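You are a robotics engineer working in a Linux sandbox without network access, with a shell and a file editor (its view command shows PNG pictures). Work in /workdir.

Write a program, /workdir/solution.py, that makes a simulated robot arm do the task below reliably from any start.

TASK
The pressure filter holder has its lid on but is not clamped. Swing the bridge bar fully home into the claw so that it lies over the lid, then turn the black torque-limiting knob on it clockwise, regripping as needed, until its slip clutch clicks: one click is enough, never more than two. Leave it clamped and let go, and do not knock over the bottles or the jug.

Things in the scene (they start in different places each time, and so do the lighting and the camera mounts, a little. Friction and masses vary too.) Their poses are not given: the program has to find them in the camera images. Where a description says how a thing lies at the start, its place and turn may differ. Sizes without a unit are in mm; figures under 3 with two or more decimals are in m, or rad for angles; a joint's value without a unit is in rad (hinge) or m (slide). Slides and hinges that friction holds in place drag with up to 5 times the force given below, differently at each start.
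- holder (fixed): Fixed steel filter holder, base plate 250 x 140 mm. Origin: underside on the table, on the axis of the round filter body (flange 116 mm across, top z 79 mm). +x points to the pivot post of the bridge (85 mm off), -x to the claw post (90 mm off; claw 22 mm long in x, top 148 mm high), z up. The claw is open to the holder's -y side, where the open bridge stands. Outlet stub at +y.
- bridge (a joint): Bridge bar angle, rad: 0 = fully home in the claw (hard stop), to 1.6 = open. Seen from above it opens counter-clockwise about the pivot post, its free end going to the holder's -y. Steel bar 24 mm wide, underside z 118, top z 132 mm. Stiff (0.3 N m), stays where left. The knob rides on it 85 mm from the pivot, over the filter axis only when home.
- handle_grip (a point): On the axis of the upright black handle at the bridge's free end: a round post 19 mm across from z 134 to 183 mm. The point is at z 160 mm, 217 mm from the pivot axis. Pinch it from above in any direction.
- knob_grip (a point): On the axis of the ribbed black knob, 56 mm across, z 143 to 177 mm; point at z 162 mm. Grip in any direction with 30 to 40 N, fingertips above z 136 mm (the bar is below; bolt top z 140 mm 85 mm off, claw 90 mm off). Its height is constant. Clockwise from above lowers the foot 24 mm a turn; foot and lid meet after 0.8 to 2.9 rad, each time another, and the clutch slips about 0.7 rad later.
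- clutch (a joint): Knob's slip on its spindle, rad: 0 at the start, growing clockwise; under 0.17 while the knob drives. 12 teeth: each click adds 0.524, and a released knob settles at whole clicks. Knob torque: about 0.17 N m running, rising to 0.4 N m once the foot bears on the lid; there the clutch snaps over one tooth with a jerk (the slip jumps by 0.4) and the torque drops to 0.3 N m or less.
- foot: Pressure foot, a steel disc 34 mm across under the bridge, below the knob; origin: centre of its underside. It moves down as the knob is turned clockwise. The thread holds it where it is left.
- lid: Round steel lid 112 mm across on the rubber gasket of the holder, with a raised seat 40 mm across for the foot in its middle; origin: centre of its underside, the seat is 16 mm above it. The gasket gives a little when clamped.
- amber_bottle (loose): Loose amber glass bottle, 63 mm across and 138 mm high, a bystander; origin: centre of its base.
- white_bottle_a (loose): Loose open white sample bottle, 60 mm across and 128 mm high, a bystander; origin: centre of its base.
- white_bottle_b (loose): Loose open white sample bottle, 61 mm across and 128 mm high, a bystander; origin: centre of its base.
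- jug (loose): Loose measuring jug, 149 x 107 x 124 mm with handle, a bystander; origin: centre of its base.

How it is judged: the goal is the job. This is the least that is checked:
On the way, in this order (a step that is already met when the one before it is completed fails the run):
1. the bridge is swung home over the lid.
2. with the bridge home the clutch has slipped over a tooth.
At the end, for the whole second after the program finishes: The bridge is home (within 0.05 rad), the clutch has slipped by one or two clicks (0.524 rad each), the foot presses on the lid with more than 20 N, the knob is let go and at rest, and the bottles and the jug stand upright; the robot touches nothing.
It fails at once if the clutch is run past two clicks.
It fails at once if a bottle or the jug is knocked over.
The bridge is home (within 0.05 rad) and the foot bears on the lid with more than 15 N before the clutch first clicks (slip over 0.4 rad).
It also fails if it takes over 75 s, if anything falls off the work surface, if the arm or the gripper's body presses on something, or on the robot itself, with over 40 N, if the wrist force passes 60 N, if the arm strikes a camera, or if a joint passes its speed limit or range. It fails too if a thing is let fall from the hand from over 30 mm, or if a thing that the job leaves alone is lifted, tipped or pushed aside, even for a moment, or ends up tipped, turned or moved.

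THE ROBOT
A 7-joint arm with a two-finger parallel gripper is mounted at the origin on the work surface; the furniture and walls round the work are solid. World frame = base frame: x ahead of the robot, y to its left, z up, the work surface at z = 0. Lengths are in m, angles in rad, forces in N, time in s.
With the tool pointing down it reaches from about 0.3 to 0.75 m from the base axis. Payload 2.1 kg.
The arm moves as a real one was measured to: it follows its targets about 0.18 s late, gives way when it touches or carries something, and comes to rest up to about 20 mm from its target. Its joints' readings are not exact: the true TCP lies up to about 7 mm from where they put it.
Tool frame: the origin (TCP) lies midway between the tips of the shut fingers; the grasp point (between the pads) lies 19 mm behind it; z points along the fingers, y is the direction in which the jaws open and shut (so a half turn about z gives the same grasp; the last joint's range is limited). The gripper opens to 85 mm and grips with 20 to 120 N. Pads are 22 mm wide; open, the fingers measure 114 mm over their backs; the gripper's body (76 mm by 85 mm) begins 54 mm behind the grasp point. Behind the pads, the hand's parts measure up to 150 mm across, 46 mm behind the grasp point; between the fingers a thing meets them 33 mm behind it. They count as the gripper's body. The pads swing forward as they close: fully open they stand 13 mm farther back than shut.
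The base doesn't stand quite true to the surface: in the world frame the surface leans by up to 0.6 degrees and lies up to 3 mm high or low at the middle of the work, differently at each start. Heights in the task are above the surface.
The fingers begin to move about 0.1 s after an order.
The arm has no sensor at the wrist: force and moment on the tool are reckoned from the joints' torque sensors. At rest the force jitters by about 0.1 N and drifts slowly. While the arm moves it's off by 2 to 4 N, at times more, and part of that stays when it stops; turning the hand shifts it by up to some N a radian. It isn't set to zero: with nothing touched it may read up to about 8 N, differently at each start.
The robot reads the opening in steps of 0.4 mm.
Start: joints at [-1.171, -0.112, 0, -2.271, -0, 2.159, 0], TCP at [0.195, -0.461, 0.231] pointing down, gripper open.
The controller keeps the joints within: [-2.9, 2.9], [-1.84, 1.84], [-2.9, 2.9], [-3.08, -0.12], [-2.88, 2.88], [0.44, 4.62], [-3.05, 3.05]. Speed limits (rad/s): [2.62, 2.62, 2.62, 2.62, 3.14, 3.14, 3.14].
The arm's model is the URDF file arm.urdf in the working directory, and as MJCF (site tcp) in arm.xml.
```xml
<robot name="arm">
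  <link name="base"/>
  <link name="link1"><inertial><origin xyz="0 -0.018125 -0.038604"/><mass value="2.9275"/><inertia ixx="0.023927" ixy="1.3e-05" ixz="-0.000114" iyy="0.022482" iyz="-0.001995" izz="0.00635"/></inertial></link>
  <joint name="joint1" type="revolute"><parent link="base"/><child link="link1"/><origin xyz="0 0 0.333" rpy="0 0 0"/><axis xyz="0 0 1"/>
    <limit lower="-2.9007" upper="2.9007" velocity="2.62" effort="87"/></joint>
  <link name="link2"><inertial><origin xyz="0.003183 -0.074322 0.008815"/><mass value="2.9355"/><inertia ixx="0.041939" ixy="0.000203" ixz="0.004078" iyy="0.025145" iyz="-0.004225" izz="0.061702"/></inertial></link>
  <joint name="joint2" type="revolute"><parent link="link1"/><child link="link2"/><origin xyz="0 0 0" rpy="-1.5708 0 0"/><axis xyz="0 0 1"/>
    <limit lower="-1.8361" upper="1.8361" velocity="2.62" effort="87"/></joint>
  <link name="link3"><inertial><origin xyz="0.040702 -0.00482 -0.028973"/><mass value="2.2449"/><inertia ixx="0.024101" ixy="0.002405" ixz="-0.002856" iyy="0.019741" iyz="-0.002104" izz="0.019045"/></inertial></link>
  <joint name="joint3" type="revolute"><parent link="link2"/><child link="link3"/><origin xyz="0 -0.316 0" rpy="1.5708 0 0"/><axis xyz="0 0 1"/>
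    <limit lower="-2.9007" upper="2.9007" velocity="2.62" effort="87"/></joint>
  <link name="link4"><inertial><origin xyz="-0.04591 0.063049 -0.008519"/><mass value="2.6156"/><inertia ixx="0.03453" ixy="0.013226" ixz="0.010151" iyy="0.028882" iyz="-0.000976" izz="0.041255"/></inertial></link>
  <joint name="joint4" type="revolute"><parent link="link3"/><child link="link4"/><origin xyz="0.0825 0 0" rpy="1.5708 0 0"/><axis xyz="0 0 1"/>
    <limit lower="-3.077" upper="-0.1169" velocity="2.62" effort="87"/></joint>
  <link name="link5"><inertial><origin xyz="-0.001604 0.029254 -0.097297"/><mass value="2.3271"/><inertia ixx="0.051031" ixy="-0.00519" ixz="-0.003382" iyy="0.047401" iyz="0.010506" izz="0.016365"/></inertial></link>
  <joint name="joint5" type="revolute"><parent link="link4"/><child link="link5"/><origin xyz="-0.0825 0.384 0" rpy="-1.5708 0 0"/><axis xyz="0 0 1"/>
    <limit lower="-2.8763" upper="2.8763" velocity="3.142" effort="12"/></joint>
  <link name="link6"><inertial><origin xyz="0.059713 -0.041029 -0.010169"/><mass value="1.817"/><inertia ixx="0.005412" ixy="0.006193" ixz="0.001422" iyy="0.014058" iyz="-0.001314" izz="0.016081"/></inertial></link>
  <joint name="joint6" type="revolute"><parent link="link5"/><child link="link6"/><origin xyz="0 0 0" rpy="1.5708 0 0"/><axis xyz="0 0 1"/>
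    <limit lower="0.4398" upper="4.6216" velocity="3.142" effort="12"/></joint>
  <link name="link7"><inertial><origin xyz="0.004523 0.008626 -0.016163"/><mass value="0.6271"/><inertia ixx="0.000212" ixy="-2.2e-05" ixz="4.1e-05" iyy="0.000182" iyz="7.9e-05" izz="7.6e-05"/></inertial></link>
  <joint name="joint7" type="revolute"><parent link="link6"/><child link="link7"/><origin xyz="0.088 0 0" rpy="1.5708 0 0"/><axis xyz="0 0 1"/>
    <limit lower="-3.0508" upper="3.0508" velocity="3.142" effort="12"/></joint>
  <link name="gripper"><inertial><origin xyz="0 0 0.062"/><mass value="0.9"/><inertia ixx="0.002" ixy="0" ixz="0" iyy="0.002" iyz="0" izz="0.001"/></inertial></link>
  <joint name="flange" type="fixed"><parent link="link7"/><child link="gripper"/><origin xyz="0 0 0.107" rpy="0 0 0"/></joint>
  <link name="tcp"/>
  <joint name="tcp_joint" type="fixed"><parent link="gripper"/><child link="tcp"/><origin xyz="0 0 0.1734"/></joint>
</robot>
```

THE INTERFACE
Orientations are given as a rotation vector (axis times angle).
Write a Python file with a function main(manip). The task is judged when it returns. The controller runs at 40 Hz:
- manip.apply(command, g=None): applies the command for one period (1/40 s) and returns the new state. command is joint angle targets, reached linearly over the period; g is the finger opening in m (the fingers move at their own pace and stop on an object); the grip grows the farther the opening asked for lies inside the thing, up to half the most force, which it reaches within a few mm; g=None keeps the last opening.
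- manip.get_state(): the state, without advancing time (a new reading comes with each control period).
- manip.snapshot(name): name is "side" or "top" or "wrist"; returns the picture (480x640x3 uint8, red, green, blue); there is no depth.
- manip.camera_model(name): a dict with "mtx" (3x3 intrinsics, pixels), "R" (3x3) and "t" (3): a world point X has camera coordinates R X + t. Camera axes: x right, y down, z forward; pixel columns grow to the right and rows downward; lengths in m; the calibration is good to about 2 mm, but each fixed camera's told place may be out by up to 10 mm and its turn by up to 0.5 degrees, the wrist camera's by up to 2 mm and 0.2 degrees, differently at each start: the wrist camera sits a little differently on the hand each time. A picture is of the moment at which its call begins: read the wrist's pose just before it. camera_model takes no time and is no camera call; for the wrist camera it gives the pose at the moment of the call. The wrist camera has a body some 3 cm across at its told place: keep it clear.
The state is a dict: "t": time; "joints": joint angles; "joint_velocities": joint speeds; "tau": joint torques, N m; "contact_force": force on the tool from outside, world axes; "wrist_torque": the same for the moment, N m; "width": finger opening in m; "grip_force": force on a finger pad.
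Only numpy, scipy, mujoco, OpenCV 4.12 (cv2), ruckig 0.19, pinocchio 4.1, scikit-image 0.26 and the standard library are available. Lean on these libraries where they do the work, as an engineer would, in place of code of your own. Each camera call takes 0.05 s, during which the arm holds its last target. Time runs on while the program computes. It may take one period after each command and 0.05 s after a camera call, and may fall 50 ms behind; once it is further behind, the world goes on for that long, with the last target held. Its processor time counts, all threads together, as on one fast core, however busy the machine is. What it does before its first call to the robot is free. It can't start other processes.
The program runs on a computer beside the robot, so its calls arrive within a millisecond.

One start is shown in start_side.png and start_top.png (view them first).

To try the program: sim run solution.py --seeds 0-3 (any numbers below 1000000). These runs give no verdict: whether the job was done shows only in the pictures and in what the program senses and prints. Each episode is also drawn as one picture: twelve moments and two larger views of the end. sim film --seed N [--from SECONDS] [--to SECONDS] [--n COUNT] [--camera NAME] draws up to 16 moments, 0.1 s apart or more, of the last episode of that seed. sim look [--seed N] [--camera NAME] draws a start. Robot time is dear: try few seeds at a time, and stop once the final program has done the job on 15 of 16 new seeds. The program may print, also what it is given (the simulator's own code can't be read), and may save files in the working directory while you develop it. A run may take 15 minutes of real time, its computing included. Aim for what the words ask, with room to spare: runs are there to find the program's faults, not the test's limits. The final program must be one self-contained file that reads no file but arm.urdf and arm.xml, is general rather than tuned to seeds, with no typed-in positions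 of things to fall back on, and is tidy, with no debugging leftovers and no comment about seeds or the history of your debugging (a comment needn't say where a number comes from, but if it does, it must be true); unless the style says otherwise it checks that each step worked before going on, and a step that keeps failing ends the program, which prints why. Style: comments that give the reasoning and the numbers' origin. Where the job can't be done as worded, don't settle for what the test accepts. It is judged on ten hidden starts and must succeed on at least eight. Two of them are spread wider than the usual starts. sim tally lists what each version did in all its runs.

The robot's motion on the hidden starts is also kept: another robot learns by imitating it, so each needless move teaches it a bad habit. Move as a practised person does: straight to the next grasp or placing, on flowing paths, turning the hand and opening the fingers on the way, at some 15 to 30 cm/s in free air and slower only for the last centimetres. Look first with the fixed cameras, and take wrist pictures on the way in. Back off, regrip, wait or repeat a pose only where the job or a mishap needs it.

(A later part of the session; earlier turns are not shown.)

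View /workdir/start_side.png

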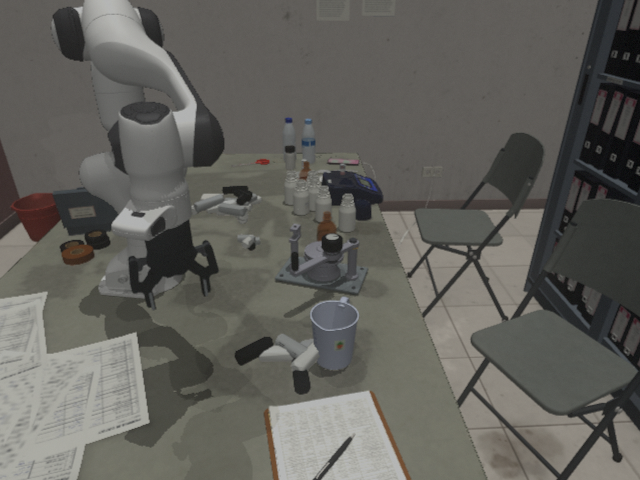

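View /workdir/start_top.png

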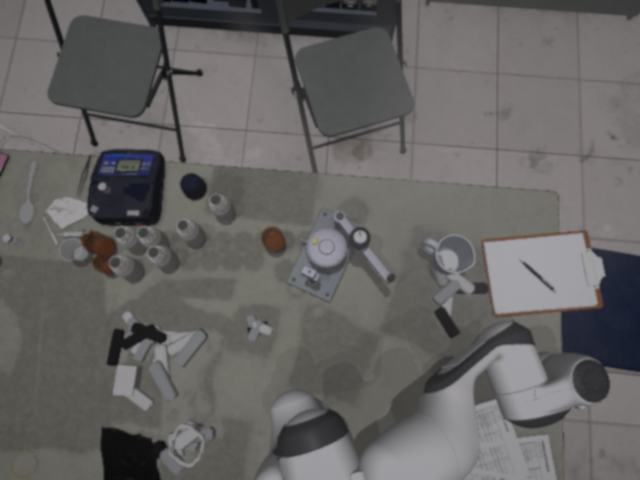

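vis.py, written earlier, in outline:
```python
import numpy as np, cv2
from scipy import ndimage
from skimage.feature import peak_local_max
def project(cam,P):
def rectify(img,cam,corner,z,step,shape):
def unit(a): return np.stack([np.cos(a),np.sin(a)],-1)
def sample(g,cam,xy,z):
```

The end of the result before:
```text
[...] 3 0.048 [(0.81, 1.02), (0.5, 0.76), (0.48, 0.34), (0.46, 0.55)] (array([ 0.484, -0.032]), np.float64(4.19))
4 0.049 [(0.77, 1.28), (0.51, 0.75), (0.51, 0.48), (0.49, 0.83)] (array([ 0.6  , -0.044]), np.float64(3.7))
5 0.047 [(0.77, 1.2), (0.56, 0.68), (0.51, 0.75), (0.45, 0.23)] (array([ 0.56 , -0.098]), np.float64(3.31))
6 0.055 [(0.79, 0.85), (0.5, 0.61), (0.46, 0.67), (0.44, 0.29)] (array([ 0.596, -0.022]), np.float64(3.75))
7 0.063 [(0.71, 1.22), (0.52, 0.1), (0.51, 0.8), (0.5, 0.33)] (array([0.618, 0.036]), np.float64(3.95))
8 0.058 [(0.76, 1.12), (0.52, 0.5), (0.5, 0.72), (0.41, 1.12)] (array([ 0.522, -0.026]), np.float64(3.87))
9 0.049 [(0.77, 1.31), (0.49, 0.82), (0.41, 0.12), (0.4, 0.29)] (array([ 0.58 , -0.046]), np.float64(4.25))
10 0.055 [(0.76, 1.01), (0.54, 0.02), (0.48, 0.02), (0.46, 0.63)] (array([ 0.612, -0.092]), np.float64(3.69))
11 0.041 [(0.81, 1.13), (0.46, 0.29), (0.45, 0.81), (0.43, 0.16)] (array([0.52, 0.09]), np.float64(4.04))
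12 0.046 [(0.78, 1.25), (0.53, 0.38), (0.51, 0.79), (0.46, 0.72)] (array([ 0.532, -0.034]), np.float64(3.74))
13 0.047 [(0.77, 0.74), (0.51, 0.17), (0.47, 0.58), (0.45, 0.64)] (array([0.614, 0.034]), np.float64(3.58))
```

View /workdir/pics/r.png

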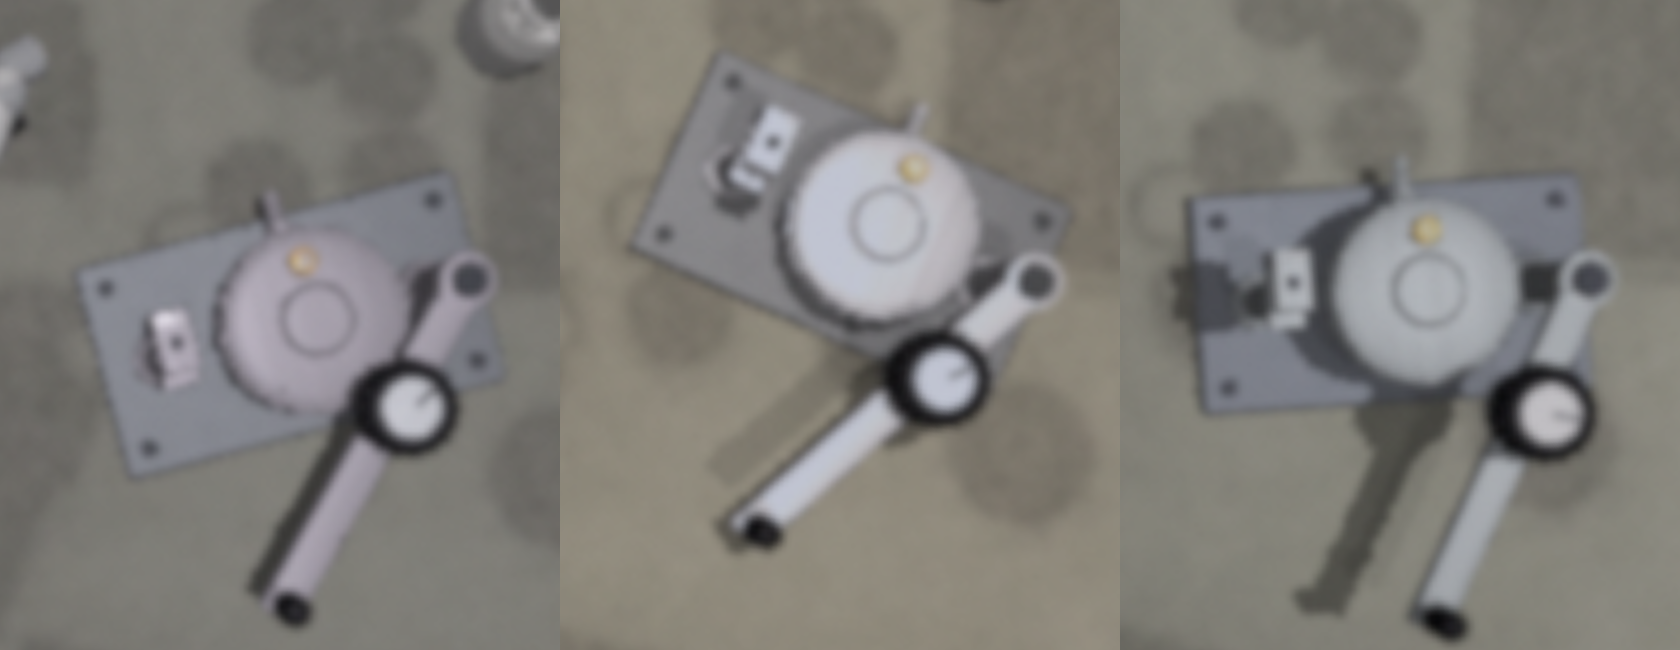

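```bash
cd /workdir; sed '/^if __name__/,$d' vis.py > probe1.py; cat >> probe1.py <<'E'
import mujoco,pickle
from scipy.spatial.transform import Rotation as Rot
M=mujoco.MjModel.from_xml_path('arm.xml');D=mujoco.MjData(M)
def fk(q):
    D.qpos[:]=q;mujoco.mj_kinematics(M,D);mujoco.mj_comPos(M,D)
    return D.site_xpos[0].copy(),D.site_xmat[0].reshape(3,3).copy()
def ik(p,yaw,q):
    c,s=np.cos(yaw),np.sin(yaw);Rd=np.array([[c,s,0],[s,-c,0],[0,0,-1]])
    q=q.copy();J=np.zeros((6,7));F=[0,1,3,4,5,6]
    for _ in range(4):
        x,R=fk(q);mujoco.mj_jacSite(M,D,J[:3],J[3:],0)
        q[F]+=np.linalg.solve(J[:,F],np.r_[p-x,Rot.from_matrix(Rd@R.T).as_rotvec()])
    return q
def main(manip):
    cam=manip.camera_model('top');img=manip.snapshot('top')
    _,_,k,a=find_bridge(img,cam)[0]
    h=k+.132*unit(a);b=a-np.pi
    q=np.array(manip.get_state()['joints']);p,R=fk(q);x=np.r_[p,np.arctan2(R[1,0],R[0,0])]
    log=[];pics=[]
    def shot(): pics.append((manip.get_state(),manip.camera_model('wrist'),manip.snapshot('wrist')))
    def go(x1,T,wait,g,shots=()):
        nonlocal q,x
        n=int(T*40)
        for i in range(1,n+1+int(wait*40)):
            s=min(i/n,1);s=s**3*(10-15*s+6*s*s);y=x+(x1-x)*s
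            q=ik(y[:3],y[3],q);log.append((y,q,manip.apply(q,g)))
            if i in [int(f*n) for f in shots]: shot()
        x=x1;shot()
    go(np.r_[h,.235,b],2.6,.8,.06,(.8,))
    go(np.r_[k,.225,1.6],1.5,.8,.085,(.8,))
    go(np.r_[k+.07*unit(b+2.0),.33,b-.8],1.8,.6,.085)
    go(np.r_[k,.225,-1.0],1.5,.6,.085)
    pickle.dump((log,pics,k,h),open('data/p1.pkl','wb'))
E
sim run probe1.py --seeds 0
cat > v1.py <<'E'
import pickle,numpy as np,cv2
from probe1 import fk
np.set_printoptions(precision=1,suppress=True,linewidth=200)
log,pics,k,h=pickle.load(open('data/p1.pkl','rb'))
for y,q,s in log[::8]:
    print('%.2f'%s['t'],y[:3]*1e3,(fk(s['joints'])[0]-y[:3])*1e3,(s['joints']-q)*1e3,s['contact_force'],'%.3f %.3f %.4f'%(s['wrist_torque'][2],s['tau'][6],s['width']))
L=[p[2] for p in pics]
cv2.imwrite('pics/w.png',np.vstack([np.hstack(L[:3]),np.hstack(L[3:])])[...,::-1])
E
python v1.py; python -c "import matplotlib; print(matplotlib.__version__)"
```

View /workdir/pics/w.png

```text
seed 0: ran (11.85 s)
  peaks (forces smoothed over 0.04 s; joint_speed as a share of its limit): {'wrist_N': 1.13, 'joint_speed': 0.61}
seed 0 drawn, picture: /workdir/pics/film_15_0.png
1 run
0.07 [ 194.2 -459.5  230. ] [ 0. -0.  0.] [-0.   2.1  0.   3.1  0.  -4.  -0. ] [ 1.3  1.2 -1.9] 0.046 -0.072 0.0856
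0.28 [ 195.7 -457.3  230. ] [-1.8 -1.6 -0.8] [-4.5  6.4  0.   6.2  0.  -4.4  5.4] [ 1.2  0.7 -1.7] 0.023 0.009 0.0697
0.47 [ 203.1 -446.5  230.2] [ -7.8 -10.1  -2.5] [-22.8  26.7  -0.   24.9   0.   -6.3  31.7] [ 0.2 -0.2 -2.1] -0.009 -0.591 0.0599
0.68 [ 219.  -423.4  230.5] [-13.5 -24.3  -6.1] [-47.1  65.5   0.   58.9   0.   -9.1  64.7] [-0.2 -0.  -2.4] 0.013 -0.486 0.0599
0.88 [ 243.7 -387.5  230.9] [-19.1 -37.8  -8.1] [-75.5  95.4   0.   83.8   0.  -10.2  90.3] [-0.5  0.4 -1.7] 0.048 -0.604 0.0599
1.07 [ 275.7 -341.   231.5] [-23.2 -47.3  -7.2] [-103.5  100.9    0.    86.9   -0.    -8.   107.6] [-1.5 -0.  -2.2] 0.051 -0.683 0.0599
1.27 [ 312.5 -287.6  232.2] [-25.6 -51.8  -6.2] [-125.4   84.3    0.4   68.5    0.    -3.5  115.8] [-2.  -0.2 -1. ] 0.071 -0.531 0.0599
1.48 [ 350.6 -232.3  232.9] [-26.3 -50.9  -5.7] [-133.9   51.2    1.3   35.8    0.    -0.4  117.9] [-3.3  0.1 -2.5] 0.142 -0.422 0.0599
1.68 [ 386.5 -180.2  233.6] [-25.6 -45.4  -5.4] [-124.2   14.2    2.1    1.5    0.     0.   116.8] [-4.1  0.3 -2.8] 0.208 -0.366 0.0599
1.88 [ 416.9 -136.   234.2] [-26.9 -34.7  -5.8] [-99.4 -23.3   2.6 -35.2   0.   -0.5 110.5] [-4.  -0.9 -3.1] 0.210 -0.375 0.0599
2.08 [ 439.5 -103.2  234.6] [-28.1 -22.3  -3.9] [-67.8 -55.8   2.7 -63.1   0.   -0.1  95.8] [-5.6 -2.1 -3.1] 0.292 -0.220 0.0599
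2.33 [453.1 -83.4 234.9] [-19.8  -8.5  -2.9] [-29.4 -46.7   2.8 -53.3   0.    0.9  66.4] [-5.8 -2.7 -2.5] 0.328 -0.200 0.0599
2.52 [458.7 -75.2 235. ] [-14.7  -3.9  -4.1] [-16.5 -30.9   2.8 -40.8   0.    1.5  43.3] [-5.2 -3.7 -2.7] 0.315 -0.193 0.0599
2.73 [459.5 -74.2 235. ] [-9.4  1.9 -4.6] [ -1.8 -16.6   2.8 -27.5  -0.    1.6  28.3] [-5.  -3.7 -3. ] 0.314 -0.190 0.0599
2.92 [459.5 -74.2 235. ] [-8.2  2.4 -4.6] [ -0.2 -13.2   2.8 -24.    0.    1.6  22.4] [-5.1 -4.1 -2.9] 0.315 -0.217 0.0599
3.12 [459.5 -74.2 235. ] [-8.1  2.4 -4.5] [ -0.2 -13.2   2.8 -23.8   0.    1.6  21.3] [-4.9 -3.8 -2.9] 0.302 -0.260 0.0599
3.33 [459.5 -74.2 235. ] [-8.1  2.4 -4.5] [ -0.2 -13.2   2.8 -23.8   0.    1.6  21.1] [-4.9 -3.8 -2.8] 0.302 -0.199 0.0599
3.58 [459.5 -74.2 235. ] [-8.1  2.4 -4.5] [ -0.2 -13.2   2.8 -23.8   0.    1.6  21.1] [-5.1 -3.9 -2.8] 0.308 -0.157 0.0599
3.77 [462.4 -72.2 234.7] [-11.    0.5  -4.2] [ -5.3 -21.4   2.8 -31.5  -0.    1.2  41.1] [-5.1 -3.9 -2.9] 0.309 -0.228 0.0762
3.98 [475.1 -63.9 233.6] [-21.1  -6.   -2.5] [-21.7 -51.6   2.8 -59.2   0.   -0.  102.3] [-5.9 -4.3 -2.7] 0.338 -0.335 0.0848
4.17 [497.8 -49.2 231.5] [-32.3 -11.8  -0.2] [-34.3 -86.6   2.8 -93.7   0.    1.6 172.3] [-5.9 -4.1 -2.4] 0.327 -0.251 0.0848
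4.38 [525.  -31.4 229.1] [-37.9 -14.2   0.7] [ -36.3 -104.7    2.8 -117.4    0.     8.7  212.9] [-6.1 -5.7 -3. ] 0.413 -0.242 0.0848
4.58 [549.5 -15.4 226.9] [-34.9 -12.5  -0.3] [ -29.   -96.8    2.8 -117.8    0.    18.6  202.4] [-4.7 -6.4 -2.6] 0.410 -0.186 0.0848
4.83 [564.9  -5.3 225.5] [-18.9  -4.3  -4.1] [-10.9 -50.8   2.8 -76.3   0.   27.3 108.2] [-3.7 -7.1 -2.7] 0.423 0.019 0.0848
5.03 [569.9  -2.1 225. ] [-10.1  -0.8  -6.7] [ -4.3 -24.5   2.8 -50.9   0.   30.5  62.3] [-4.1 -7.4 -2.9] 0.429 -0.008 0.0848
5.22 [570.  -2. 225.] [-4.8  1.  -6.9] [ -1.2 -10.7   2.8 -34.3  -0.   30.   28.2] [-4.1 -8.1 -2.1] 0.448 -0.003 0.0848
5.42 [570.  -2. 225.] [-4.1  1.  -6.3] [ -1.1  -9.8   2.8 -31.5  -0.   28.5  21.8] [-4.  -8.2 -2.3] 0.436 0.030 0.0848
5.62 [570.  -2. 225.] [-4.1  1.  -6.2] [ -1.1  -9.8   2.8 -31.3   0.   28.2  20.8] [-4.  -8.1 -2.4] 0.444 -0.096 0.0848
5.83 [570.  -2. 225.] [-4.1  1.  -6.2] [ -1.1  -9.8   2.8 -31.3   0.   28.2  20.7] [-4.  -8.2 -2.5] 0.440 0.005 0.0848
6.08 [569.8  -1.9 225.3] [-3.9  0.9 -6.5] [ -1.3  -8.9   2.8 -31.    0.   28.8  15. ] [-4.  -8.2 -2.4] 0.442 -0.023 0.0848
6.28 [567.4  -0.4 229.6] [ -1.6  -0.7 -10.7] [ -4.    2.5   2.8 -27.3   0.   35.8 -62.5] [-3.8 -8.1 -2.7] 0.441 0.934 0.0848
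6.47 [561.    3.7 241. ] [  4.5  -4.5 -20.3] [ -10.8   32.1    2.8  -14.2    0.    48.6 -196.1] [-3.5 -7.5 -2.6] 0.411 1.142 0.0848
6.67 [550.9  10.  258.8] [ 11.3  -7.  -29.9] [ -15.6   62.7    2.8   -0.8    0.    61.  -306.8] [-3.7 -6.  -3.5] 0.363 0.978 0.0848
6.88 [538.9  17.7 280.2] [ 15.2  -6.9 -31.7] [ -16.1   72.8    2.8    5.3   -0.    64.1 -369.1] [-4.7 -4.4 -3.5] 0.341 0.926 0.0848
7.08 [527.1  25.1 301.1] [ 16.2  -5.9 -27.9] [ -15.1   67.5    2.8    6.4    0.    59.4 -366.8] [-4.8 -3.4 -2.8] 0.292 0.992 0.0848
7.28 [517.8  30.9 317.5] [ 14.2  -4.3 -22. ] [ -12.4   53.6    2.8    3.8    0.    49.9 -300.5] [-3.5 -1.9 -3.3] 0.176 0.706 0.0848
7.47 [512.5  34.3 327.1] [ 10.4  -2.3 -15.1] [  -8.4   36.3    2.7    1.     0.    37.1 -191.3] [-2.8 -1.4 -3.5] 0.114 0.537 0.0848
7.67 [510.9  35.3 329.9] [ 6.8 -0.7 -9. ] [ -5.   21.7   2.8  -0.1   0.   24.9 -82.6] [-2.7  0.7 -3.2] 0.125 0.503 0.0848
7.88 [510.8  35.4 330. ] [ 5.7 -0.5 -7.1] [ -4.4  17.2   2.8  -0.1  -0.   20.6 -32.1] [-1.9  0.9 -3.5] 0.101 0.651 0.0848
8.07 [510.8  35.4 330. ] [ 5.6 -0.5 -7.1] [ -4.4  17.2   2.8  -0.1   0.   20.3 -23.7] [-1.8  0.9 -3.3] 0.105 0.641 0.0848
8.28 [510.8  35.4 330. ] [ 5.6 -0.4 -7.1] [ -4.4  17.2   2.8  -0.1   0.   20.3 -22.4] [-1.9  0.9 -3.3] 0.105 0.539 0.0848
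8.53 [511.1  35.2 329.5] [ 5.3 -0.3 -6.6] [ -4.   16.1   2.8   0.1  -0.   19.  -25.8] [-2.1  0.8 -3.2] 0.107 0.614 0.0848
8.72 [515.   32.7 322.5] [1.3 2.2 0.4] [  1.3   1.9   2.8   2.4   0.    2.4 -61.9] [-2.   0.8 -3.1] 0.110 0.646 0.0848
8.93 [524.7  26.6 305.3] [-9.2  7.4 14.8] [  14.1  -31.7    1.1    3.3    0.   -37.5 -118.2] [-2.6  1.2 -1.5] 0.127 0.695 0.0848
9.12 [538.6  17.9 280.8] [-16.6  11.   24.4] [  24.1  -59.1   -2.    -3.3    0.   -61.4 -163.2] [-3.8  1.  -1. ] 0.160 0.752 0.0848
9.32 [552.9   8.8 255.4] [-17.   10.9  23.1] [  24.   -62.6   -3.2  -13.1    0.   -56.5 -174.6] [-2.1  1.8 -1. ] 0.134 0.757 0.0848
9.53 [563.9   1.9 235.9] [-15.3   8.5  13.6] [  19.6  -49.7   -4.   -23.8    0.   -36.  -144.2] [-0.7  1.1 -2.4] 0.074 0.590 0.0848
9.72 [569.2  -1.5 226.4] [-12.8   5.2   1.5] [ 13.6 -29.   -4.4 -30.4   0.  -11.6 -86. ] [-0.5  0.3 -2.2] 0.030 0.520 0.0848
9.93 [570.  -2. 225.] [-9.7  2.7 -6. ] [  9.3 -10.8  -4.5 -27.    0.    1.4 -35.5] [-0.2  0.8 -0.7] 0.047 0.438 0.0848
10.12 [570.  -2. 225.] [-8.2  2.4 -5.8] [  8.7  -8.1  -4.5 -23.2   0.    2.  -21.2] [-0.6  1.2 -0.9] 0.063 0.536 0.0848
10.32 [570.  -2. 225.] [-7.6  2.4 -5.2] [  8.7  -8.1  -4.5 -21.7   0.    2.  -19. ] [-0.5  0.9 -1.2] 0.044 0.554 0.0848
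Traceback (most recent call last):
  File "<string>", line 1, in <module>
    import matplotlib; print(matplotlib.__version__)
    ^^^^^^^^^^^^^^^^^
ModuleNotFoundError: No module named 'matplotlib'
```

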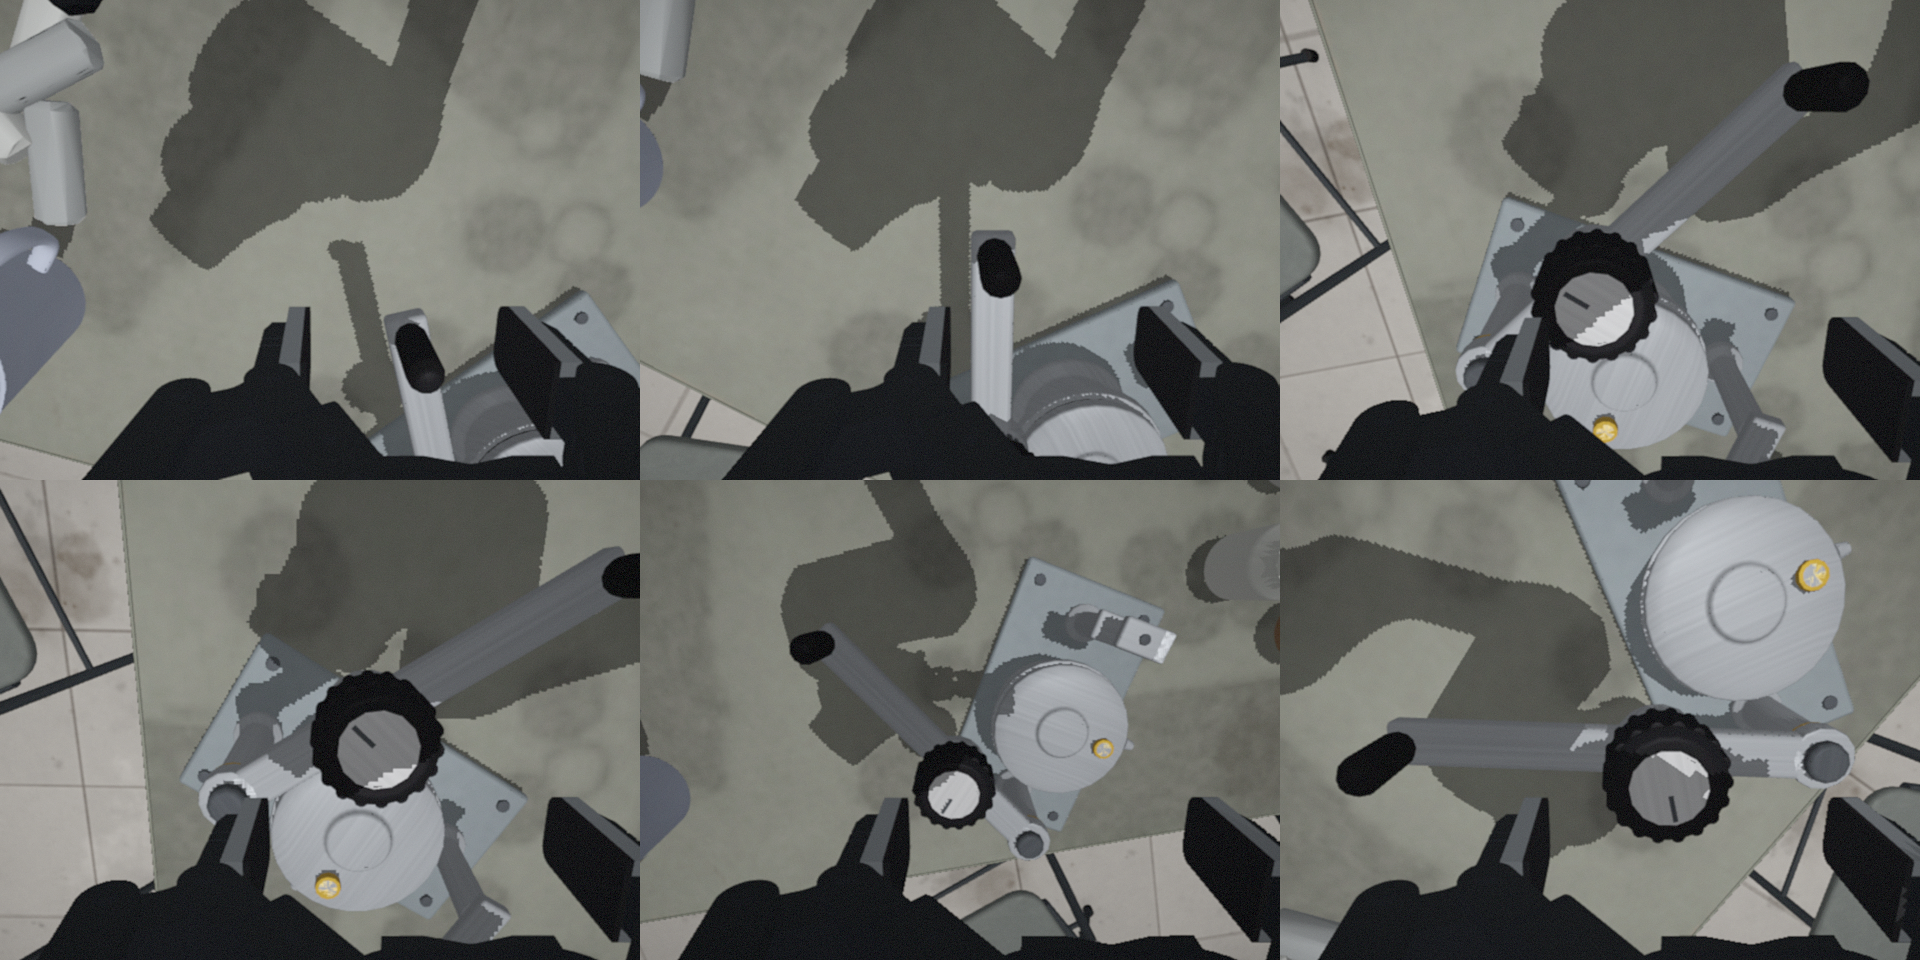

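```bash
cd /workdir; cat > v2.py <<'E'
import pickle,numpy as np,cv2
from vis import *
from probe1 import fk,M,D,mujoco
from scipy.optimize import least_squares
from skimage import measure
np.set_printoptions(precision=2,suppress=True,linewidth=200)
log,pics,k,h=pickle.load(open('data/p1.pkl','rb'))
def rays(cam,uv):
    R=np.array(cam['R']);d=np.c_[uv,np.ones(len(uv))]@np.linalg.inv(cam['mtx']).T@R
    return -R.T@cam['t'],d/np.linalg.norm(d,axis=1)[:,None]
def plane(cam,uv,z):
    o,d=rays(cam,uv);return (o+d*((z-o[2])/d[:,2:]))[:,:2]
print(k,h)
A=[];b=[];C=[]
for i,(s,cam,img) in enumerate(pics):
    p,R=fk(s['joints']);o=rays(cam,np.zeros((1,2)))[0];print('cam in tool',R.T@(o-p)*1e3)
    g=img.mean(2)
    if i==1: print(img[270,325:390:2].mean(1))
    if i==3: print(img[270,300:450:3].mean(1))
    for c in measure.find_contours(g,55):
        if len(c)<100: continue
        P=plane(cam,c[:,::-1],.177);m=measure.CircleModel();m.estimate(P)
        if abs(m.params[2]-.018)<.004 and m.residuals(P).std()<.001:
            print(i,np.array(m.params)*1e3,m.residuals(P).std()*1e3,o[2]);d=np.r_[m.params[:2],.177]-o;d/=np.linalg.norm(d);N=np.eye(3)-np.outer(d,d);A.append(N);b.append(N@o);C.append((m.params[2],o[2]))
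X=np.linalg.lstsq(np.vstack(A),np.hstack(b))[0];print(X*1e3,(np.vstack(A)@X-np.hstack(b))*1e3,[r*(z-X[2])/(z-.177) for r,z in C])
cam=pics[4][1];dz=X[2]-.177
f=lambda u,v,z: plane(cam,np.array([[u-640,v-480]]),z+dz)[0]
O=f(1062.5,732.5,.098);P=f(1029,845,.14);e=(P-O)/np.linalg.norm(P-O);Rm=np.array([e,[-e[1],e[0]]])
for n,a in dict(piv=(1029,845,.14),claw=(1144.5,639.5,.148),b1=(1040,579.5,.012),b2=(1053,816,.012),c1=(1029,558,.01),c2=(1163,608,.01),c3=(1060,830,.01),brass=(1103,748,.104)).items(): print(n,Rm@(f(*a)-O)*1e3)
t=np.array([l[2]['t'] for l in log]);qc=np.array([l[1] for l in log]);q=np.array([l[2]['joints'] for l in log]);v=np.array([l[2]['joint_velocities'] for l in log])
a=ndimage.gaussian_filter1d(np.gradient(v,t,axis=0),1,axis=0)
for j in (0,1,3,5,6):
    m=abs(v[:,j])>.03
    Z=np.c_[v[:,j],np.sign(v[:,j]),a[:,j]][m];y=(qc-q)[m,j];w=np.linalg.lstsq(Z,y)[0];print(j,w*1e3,(Z@w-y).std())
print(np.array([l[2]['wrist_torque'][2] for l in log[200:300]])*1e3)
print(np.c_[t,v][78:96])
E
python v2.py
```

```text
[ 0.57 -0.  ] [ 0.46 -0.07]
cam in tool [ -67.96   25.55 -141.99]
cam in tool [ -67.97   25.56 -141.98]
[ 82.67  81.33 102.   113.67 148.   169.33 183.33  77.33  15.    11.67   7.33  26.    12.    19.    23.33  10.33  23.    26.    26.    26.33  18.    20.33  17.    15.67  21.    18.33   7.33  68.33
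 145.33 144.67 142.67 141.33 144.33]
cam in tool [ -67.97   25.55 -141.99]
2 [570.69  -4.07  17.7 ] 0.16202722937818137 0.36489644782486497
cam in tool [ -67.98   25.55 -141.98]
[100.    99.   102.33  95.33  65.67  24.    22.    18.33  16.67  20.33  27.    16.67  14.67 124.   121.33 121.67 119.67 122.33 113.33 117.67 116.33 118.33 124.   120.67 120.67 118.   120.33 116.33
 117.67 119.33 120.   119.   119.67 115.   117.67 121.33 122.   119.33 118.33 121.    54.33  22.    18.33  20.33  11.    15.67  28.    39.    99.67 136.67]
3 [569.29  -4.24  17.58] 0.18250748782268159 0.3609262141443303
cam in tool [ -67.97   25.55 -141.97]
4 [573.97 -10.75  17.92] 0.18806535211589503 0.4646500654750265
cam in tool [ -67.96   25.56 -141.99]
5 [571.64 -10.31  17.65] 0.15882402013211616 0.36251329774212765
[569.58  -8.27 186.13] [-0.06 -0.18 -0.09 -0.82 -0.77 -0.17 -0.17  1.37 -0.24  1.05 -0.41  0.5 ] [np.float64(0.016839105792645494), np.float64(0.016704952958340135), np.float64(0.01734851549251733), np.float64(0.016783843113993314)]
piv [82.76  0.  ]
claw [-88.41   7.96]
b1 [-108.39  -52.58]
b2 [106.14  56.17]
c1 [-122.11  -69.15]
c2 [-126.53   65.32]
c3 [119.4   70.69]
brass [-1.07 33.8 ]
0 [158.34   4.67  14.49] 0.0019044258669711676
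1 [192.59  19.22  23.54] 0.009003605132031531
3 [236.67  19.84  20.88] 0.006930956631219791
5 [115.82  23.74  22.11] 0.0038253670606564452
6 [180.3   25.57  10.86] 0.005094299929368732
[447.9  447.93 451.94 441.34 437.86 437.13 431.57 431.46 435.57 445.93 433.11 443.49 445.88 443.85 433.99 440.96 444.13 441.7  441.31 444.81 438.58 439.38 441.11 443.09 439.53 443.49 441.63 437.47
 437.82 442.64 441.94 443.6  441.81 436.97 438.73 442.56 438.25 441.35 441.11 433.43 440.54 441.26 427.43 419.99 417.35 429.88 433.53 416.11 410.87 435.61 427.73 422.2  397.24 418.91 399.26 389.98
 363.09 336.47 340.01 371.59 373.24 394.99 364.6  345.78 340.63 340.08 324.61 362.61 339.99 343.79 334.34 330.26 291.79 298.15 279.6  281.92 239.1  210.53 209.63 192.43 176.25 194.98 202.87 194.24
 195.35 166.62 174.01 133.22 114.33 123.52 117.32 129.01 128.93 102.72 114.13 111.4  124.67 117.26 121.78 114.18]
[[ 2.02  0.54  0.06 -0.    0.09 -0.    0.   -0.38]
 [ 2.05  0.51  0.08 -0.    0.11 -0.    0.   -0.38]
 [ 2.08  0.49  0.1  -0.    0.13  0.    0.   -0.37]
 [ 2.1   0.47  0.11 -0.    0.14  0.    0.   -0.36]
 [ 2.12  0.44  0.13 -0.    0.15 -0.    0.   -0.35]
 [ 2.2   0.36  0.16  0.    0.17  0.   -0.   -0.31]
 [ 2.23  0.33  0.17  0.    0.17  0.   -0.   -0.24]
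 [ 2.25  0.28  0.17  0.    0.16 -0.   -0.   -0.19]
 [ 2.27  0.24  0.16 -0.    0.15  0.    0.   -0.2 ]
 [ 2.3   0.22  0.16 -0.    0.14 -0.    0.   -0.23]
 [ 2.33  0.2   0.16 -0.    0.14 -0.   -0.   -0.24]
 [ 2.35  0.18  0.15 -0.    0.14 -0.    0.   -0.24]
 [ 2.38  0.17  0.15 -0.    0.13 -0.    0.   -0.24]
 [ 2.4   0.17  0.15 -0.    0.13 -0.   -0.   -0.22]
 [ 2.42  0.16  0.14  0.    0.13 -0.    0.   -0.21]
 [ 2.45  0.16  0.14  0.    0.13  0.    0.   -0.19]
 [ 2.48  0.15  0.13 -0.    0.12  0.   -0.   -0.18]
 [ 2.5   0.14  0.12  0.    0.12 -0.   -0.   -0.16]]
/workdir/v2.py:22: FutureWarning: Calling ``CircleModel()`` (without arguments) has been deprecated since version 0.26 and will be removed in version 2.2; see help for ``CircleModel``.
  P=plane(cam,c[:,::-1],.177);m=measure.CircleModel();m.estimate(P)
/workdir/v2.py:22: FutureWarning: `estimate` is deprecated since version 0.26 and will be removed in version 2.2. Please use `CircleModel.from_estimate` class constructor instead.
  P=plane(cam,c[:,::-1],.177);m=measure.CircleModel();m.estimate(P)
/workdir/v2.py:23: FutureWarning: `params` is deprecated since version 0.26 and will be removed in version 2.2. `params` attribute deprecated; use `center, radius` attributes instead.
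  if abs(m.params[2]-.018)<.004 and m.residuals(P).std()<.001:
/workdir/v2.py:24: FutureWarning: `params` is deprecated since version 0.26 and will be removed in version 2.2. `params` attribute deprecated; use `center, radius` attributes instead.
  print(i,np.array(m.params)*1e3,m.residuals(P).std()*1e3,o[2]);d=np.r_[m.params[:2],.177]-o;d/=np.linalg.norm(d);N=np.eye(3)-np.outer(d,d);A.append(N);b.append(N@o);C.append((m.params[2],o[2]))
```

```bash
cd /workdir; cat > part_vision.py <<'E'
"""Clamp the pressure filter holder: swing the bridge home, then turn the knob to one click.

The top camera finds the bridge and the holder's turn; it may be some 20 mm out, so a wrist
picture on the way in corrects each grasp. The bridge's stop and the clutch's click are felt.
A hand pose is (x, y, z, yaw) of the TCP with the tool pointing down. Units: m, rad, N, s.
"""
import cv2
import mujoco
import numpy as np
import ruckig
from scipy import ndimage, optimize
from scipy.spatial.transform import Rotation
from skimage.feature import peak_local_max

# Sizes from the task description.
HANDLE_ARM, KNOB_ARM = 0.217, 0.085        # distances from the pivot
HANDLE_RADIUS, HANDLE_BOTTOM, HANDLE_TOP = 0.0095, 0.134, 0.183
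KNOB_RADIUS, KNOB_TOP = 0.028, 0.177
PIVOT_TOP, CLAW_TOP = 0.140, 0.148
SEAT_RADIUS = 0.020
# Sizes measured in camera pictures.
CAP_RADIUS = 0.017                         # the pale disc on top of the knob
SEAT_TOP = 0.097
SCREWS = np.array([[-0.090, 0.006, CLAW_TOP], [-0.110, 0.055, 0.012], [-0.110, -0.055, 0.012],
                   [0.110, 0.055, 0.012], [0.110, -0.055, 0.012]])   # dark heads, holder frame


class Failure(Exception):
    """A step did not work and trying again will not help."""


def unit(angle):
    """Horizontal unit vector(s) with the given heading(s)."""
    return np.stack([np.cos(angle), np.sin(angle), np.zeros_like(angle)], -1)


def up(z):
    return np.array([0.0, 0.0, z])


def heading(vector):
    return np.arctan2(vector[1], vector[0])


def wrap(angle):
    return (angle + np.pi) % (2 * np.pi) - np.pi


def circle(count):
    return unit(np.arange(count) * 2 * np.pi / count)


def grid(reach, step):
    """Horizontal shifts that cover a square."""
    x, y = np.meshgrid(*[np.arange(-reach, reach + step / 2, step)] * 2)
    return np.column_stack([x.ravel(), y.ravel(), np.zeros(x.size)])


# ------------------------------------------------------------------------------------ seeing

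class View:
    """A picture with its camera model, which can be read at points of the world."""

    def __init__(self, manip, name):
        model = manip.camera_model(name)
        self.grey = cv2.cvtColor(manip.snapshot(name), cv2.COLOR_RGB2GRAY).astype(np.float32)
        K, R, t = (np.asarray(model[key]) for key in ("mtx", "R", "t"))
        self.KR, self.Kt, self.eye = K @ R, K @ t, -R.T @ t

    def pixels(self, points):
        u = (points.reshape(-1, 3) @ self.KR.T + self.Kt).reshape(points.shape)
        return u[..., :2] / u[..., 2:]

    def brightness(self, points):
        u = self.pixels(points)
        return ndimage.map_coordinates(self.grey, [u[..., 1], u[..., 0]], order=1, mode="nearest")

    def shade(self, points):
        """Log brightness, whose differences hardly depend on the lighting (+10 calms the noise
        in the blacks)."""
        return np.log(self.brightness(points) + 10)

    def dark_spot(self, centres, inner, outer):
        """How much darker it is at radius `inner` round the centres than at radius `outer`.
        The lower quartile outside keeps the edge of a shadow from passing as a spot."""
        centres, ring = centres[..., None, :], circle(12)
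        around = np.sort(self.shade(centres + outer * ring), -1)[..., 3]
        return around - self.shade(centres + inner * ring).mean(-1)


def knob_candidates(view):
    """The places in the arm's reach that look most like a pale cap in a black ring."""
    step, corner, size = 0.0025, np.array([0.1, -0.6, KNOB_TOP]), (300, 480)
    to_picture = np.column_stack([view.KR[:, :2] * step, view.KR @ corner + view.Kt])
    plan = cv2.warpPerspective(np.log(view.grey + 10), to_picture, size,
                               flags=cv2.INTER_LINEAR | cv2.WARP_INVERSE_MAP,
                               borderMode=cv2.BORDER_REPLICATE)
    half = 14
    radius = np.hypot(*np.mgrid[-half:half + 1, -half:half + 1]) * step
    knob = np.select([radius < CAP_RADIUS, radius < KNOB_RADIUS], [1, -1], 0.5).astype(np.float32)
    match = cv2.matchTemplate(plan, cv2.GaussianBlur(knob, (0, 0), 1), cv2.TM_CCOEFF_NORMED)
    return [(match[row, col], np.append(corner[:2] + (np.array([col, row]) + half) * step, 0))
            for row, col in peak_local_max(match, min_distance=6, threshold_abs=0.4, num_peaks=3)]


def find_bridge(view):
    """The pivot's place on the table and the bar's heading from handle to pivot, or None."""
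    def handle_mark(knob, bar):
        spot = knob - (HANDLE_ARM - KNOB_ARM) * unit(bar) + up((HANDLE_BOTTOM + HANDLE_TOP) / 2)
        return view.dark_spot(spot, 0.007, 0.022)

    def pivot_mark(knob, bar):
        return view.dark_spot(knob + KNOB_ARM * unit(bar) + up(PIVOT_TOP), 0.006, 0.014)

    def misfit(x):
        knob, bar = np.append(x[:2], 0), x[2]
        ring = view.shade(knob + up(KNOB_TOP) + np.multiply.outer([0.013, 0.021], circle(16)))
        return 2 * (ring[1] - ring[0]).mean() - handle_mark(knob, bar) - pivot_mark(knob, bar)

    bars, found = np.arange(-np.pi, np.pi, 0.02), []
    for match, knob in knob_candidates(view):
        handle = handle_mark(knob, bars)
        best = np.argmax(np.minimum(handle, 1) + pivot_mark(knob, bars))
        # In trial pictures the knob matched 0.7 or better and the handle's mark was over 0.7.
        if match > 0.58 and handle[best] > 0.35:
            found.append(np.append(knob[:2], bars[best]))
    if not found:
        return None
    simplex = found[0] + np.vstack([np.zeros(3), np.diag([0.0015, 0.0015, 0.015])])
    x = optimize.minimize(misfit, found[0], method="Nelder-Mead",
                          options=dict(initial_simplex=simplex, maxfev=50)).x
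    return np.append(x[:2], 0) + KNOB_ARM * unit(x[2]), x[2]


def find_opening(view, pivot, bar):
    """How far the bridge stands open, and how well that fits: the holder is turned about the
    pivot until its screws and the dark rim of the lid's seat lie where the picture has them."""
    def fit(openings, shifts):
        x, y = unit(bar - openings), unit(bar - openings + np.pi / 2)
        centre = (pivot + shifts[:, None] - KNOB_ARM * x)[:, :, None]
        screws = centre + SCREWS[:, :1] * x[:, None] + SCREWS[:, 1:2] * y[:, None] + SCREWS * up(1)
        inside, rim, outside = (view.shade(centre + up(SEAT_TOP) + (SEAT_RADIUS + dr) * circle(16))
                                for dr in (-0.005, 0.001, 0.007))
        # Clipped, so that one black thing cannot outvote several faint marks.
        return (np.clip(view.dark_spot(screws, 0.002, 0.009), -0.1, 0.3).mean(-1)
                + np.clip(np.minimum(inside, outside) - rim, -0.15, 0.15).mean(-1))

    openings = np.arange(0.0, 1.7, 0.015)     # the bridge's whole range
    rough = openings[fit(openings, grid(0.002, 0.002)).max(0).argmax()]
    openings = rough + np.arange(-0.03, 0.031, 0.005)
    score = fit(openings, grid(0.003, 0.001)).max(0)
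    return openings[score.argmax()], score.max()


def handle_outline(view, base):
    """Points on the handle's silhouette and their normals, dark side to light. The handle is
    rounded at both ends, so the silhouette joins half the outlines of two balls."""
    ends = base + np.array([up(HANDLE_TOP - HANDLE_RADIUS), up(HANDLE_BOTTOM + HANDLE_RADIUS)])
    sight = (ends - view.eye) / np.linalg.norm(ends - view.eye, axis=1, keepdims=True)
    side = unit(heading(sight[0]) + np.pi / 2)
    arc, along = np.linspace(0, np.pi, 15)[:, None], np.linspace(0.15, 0.85, 5)[:, None]
    points, normals = [], []
    for end, ray, sign in zip(ends, sight, (1, -1)):
        ball = np.cos(arc) * side + sign * np.sin(arc) * np.cross(ray, side)
        flank = np.tile(sign * side, (len(along), 1))
        points += [end + HANDLE_RADIUS * ball,
                   ends[0] + along * (ends[1] - ends[0]) + HANDLE_RADIUS * flank]
        normals += [ball, flank]
    return np.vstack(points), np.vstack(normals)


def cap_outline(view, base):
    """Points on the edge of the knob's cap and their normals, dark side to light."""
    return base + up(KNOB_TOP) + CAP_RADIUS * circle(40), -circle(40)


def locate(view, outline, guess, reach):
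    """Fit an outline of known size to a wrist picture, within `reach` of the guess. Returns the
    point of the table under the thing (its z follows from the apparent size), or None."""
    points, normals = outline(view, guess)
    shifts = grid(reach, 0.002)
    moved = points + shifts[:, None]
    contrast = view.shade(moved + 0.002 * normals) - view.shade(moved - 0.002 * normals)
    base = guess + shifts[np.minimum(contrast, 0.8).mean(1).argmax()]

    for window in (0.003, 0.0015):
        points, normals = outline(view, base)
        across = np.linspace(-window, window, 41)
        profile = view.brightness(points[:, None] + across[:, None] * normals[:, None])
        slope = ndimage.gaussian_filter1d(profile, 0.0003 / (across[1] - across[0]), order=1)
        edges = points + across[slope.argmax(1), None] * normals
        seen = view.pixels(edges)
        outward = view.pixels(edges + 0.001 * normals) - seen
        outward /= np.linalg.norm(outward, axis=1, keepdims=True)

        def misfit(shift_mm):
            off = ((view.pixels(points + shift_mm / 1000) - seen) * outward).sum(1)
            return np.append(off, ((base[2] - guess[2]) * 1000 + shift_mm[2]) / 30)

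        fit = optimize.least_squares(misfit, np.zeros(3), loss="cauchy", f_scale=0.7, max_nfev=15)
        base = base + fit.x / 1000
    sharp = view.shade(edges + 0.0015 * normals) - view.shade(edges - 0.0015 * normals) > 0.3
    agreeing = np.mean(sharp & (np.abs(fit.fun[:-1]) < 1.2))
    return base if agreeing > 0.7 and abs(base[2]) < 0.02 else None
E
cat > v3.py <<'E'
from part_vision import *
import part_vision as pv,pickle,time
np.set_printoptions(precision=2,suppress=True,linewidth=200)
class F:
    def __init__(s,c,i): s.c,s.i=c,i
    def camera_model(s,n): return s.c
    def snapshot(s,n): return s.i
if __name__=='__main__':
  A={z:[] for z in (.012,.097,.148)};T=[]
  for i in range(14):
    d=pickle.load(open(f'data/s{i}.pkl','rb'));t=time.process_time();v=View(F(*d['top']),'')
    p,b=find_bridge(v);t1=time.process_time();o,s=find_opening(v,p,b)
    print(i,p*1e3,'bar %.3f open %.3f yaw %.3f score %.2f'%(b,o,b-o,s),'%.3f %.3f'%(t1-t,time.process_time()-t1),[round(float(c[0]),2) for c in knob_candidates(v)])
    x,y=unit(b-o),unit(b-o+np.pi/2);c=p-.085*x
    Y,X=np.mgrid[-200:200,-300:300]*.0005
    for z in A: A[z].append(v.brightness(c+X[...,None]*x-Y[...,None]*y+up(z)))
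  M=[np.mean(A[z],0) for z in A]
  for sc,m in zip(SCREWS,[M[2]]+[M[0]]*4):
    u,w=int(300+sc[0]*2000),int(200-sc[1]*2000);r=ndimage.gaussian_filter(m,2)[w-12:w+13,u-12:u+13];a=np.unravel_index(r.argmin(),r.shape);print((u+a[1]-12-300)/2,-(w+a[0]-12-200)/2)
  cv2.imwrite('pics/r.png',np.hstack(M)*1.3)
  log,pics,k,h=pickle.load(open('data/p1.pkl','rb'))
  for s,cam,img in pics:
    v=View(F(cam,img),'');t=time.process_time()
    a=locate(v,handle_outline,np.r_[h+.01,0],.03);t1=time.process_time();b=locate(v,cap_outline,np.r_[k,0],.016)
    print(None if a is None else a*1e3,None if b is None else b*1e3,t1-t,time.process_time()-t1)
E
python v3.py
```

View /workdir/pics/r.png

```text
0 [643.91  42.88   0.  ] bar 0.577 open 1.120 yaw -0.543 score 0.23 0.069 0.095 [0.75, 0.53, 0.47]
1 [607.6   60.75   0.  ] bar 0.962 open 0.885 yaw 0.077 score 0.11 0.256 0.098 [0.79, 0.5, 0.44]
2 [653.75  -4.94   0.  ] bar 0.590 open 0.990 yaw -0.400 score 0.20 0.253 0.065 [0.73, 0.46, 0.46]
3 [526.95  41.9    0.  ] bar 1.066 open 0.810 yaw 0.256 score 0.27 0.208 0.127 [0.82, 0.5, 0.48]
4 [673.27   1.5    0.  ] bar 0.576 open 1.040 yaw -0.464 score 0.23 0.191 0.132 [0.77, 0.51, 0.5]
5 [645.69 -83.15   0.  ] bar 0.182 open 0.785 yaw -0.603 score 0.14 0.215 0.125 [0.77, 0.54, 0.52]
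6 [666.97  26.52   0.  ] bar 0.614 open 0.830 yaw -0.216 score 0.18 0.190 0.137 [0.79, 0.51, 0.45]
7 [678.79  98.6    0.  ] bar 0.823 open 0.895 yaw -0.072 score 0.30 0.167 0.131 [0.72, 0.52, 0.5]
8 [587.36  30.42   0.  ] bar 0.733 open 1.150 yaw -0.417 score 0.24 0.206 0.122 [0.79, 0.51, 0.49]
9 [615.99  31.89   0.  ] bar 1.152 open 1.090 yaw 0.062 score 0.18 0.240 0.073 [0.77, 0.49, 0.43]
10 [684.29 -46.11   0.  ] bar 0.573 open 0.980 yaw -0.407 score 0.18 0.208 0.121 [0.75, 0.49, 0.47]
11 [571.41 158.61   0.  ] bar 0.926 open 0.825 yaw 0.101 score 0.15 0.160 0.145 [0.82, 0.48, 0.46]
12 [603.41  12.91   0.  ] bar 0.603 open 0.915 yaw -0.312 score 0.23 0.181 0.152 [0.8, 0.51, 0.5]
13 [691.35  71.48   0.  ] bar 0.452 open 0.805 yaw -0.353 score 0.21 0.218 0.087 [0.77, 0.5, 0.45]
-88.5 9.0
-110.5 53.0
-110.0 -53.0
105.5 53.5
111.0 -52.5
[458.81 -79.11   3.07] None 0.04099478999999917 0.025381749999999315
[460.04 -77.43  -0.24] None 0.024176560999999097 0.02450822900000027
[458.99 -76.77   3.62] [570.29  -6.2    4.56] 0.03143131899999929 0.017416491000000534
None [569.83  -5.71   3.92] 0.025913129999999285 0.014326209000000034
[459.79 -82.57  -2.6 ] [570.14  -9.87   8.23] 0.02641118999999925 0.01538515000000018
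[458.53 -78.4    4.76] [570.03  -9.17   4.52] 0.02942117900000163 0.014676800999998463
[ WARN:0@4.625] global loadsave.cpp:1063 imwrite_ Unsupported depth image for selected encoder is fallbacked to CV_8U.
```

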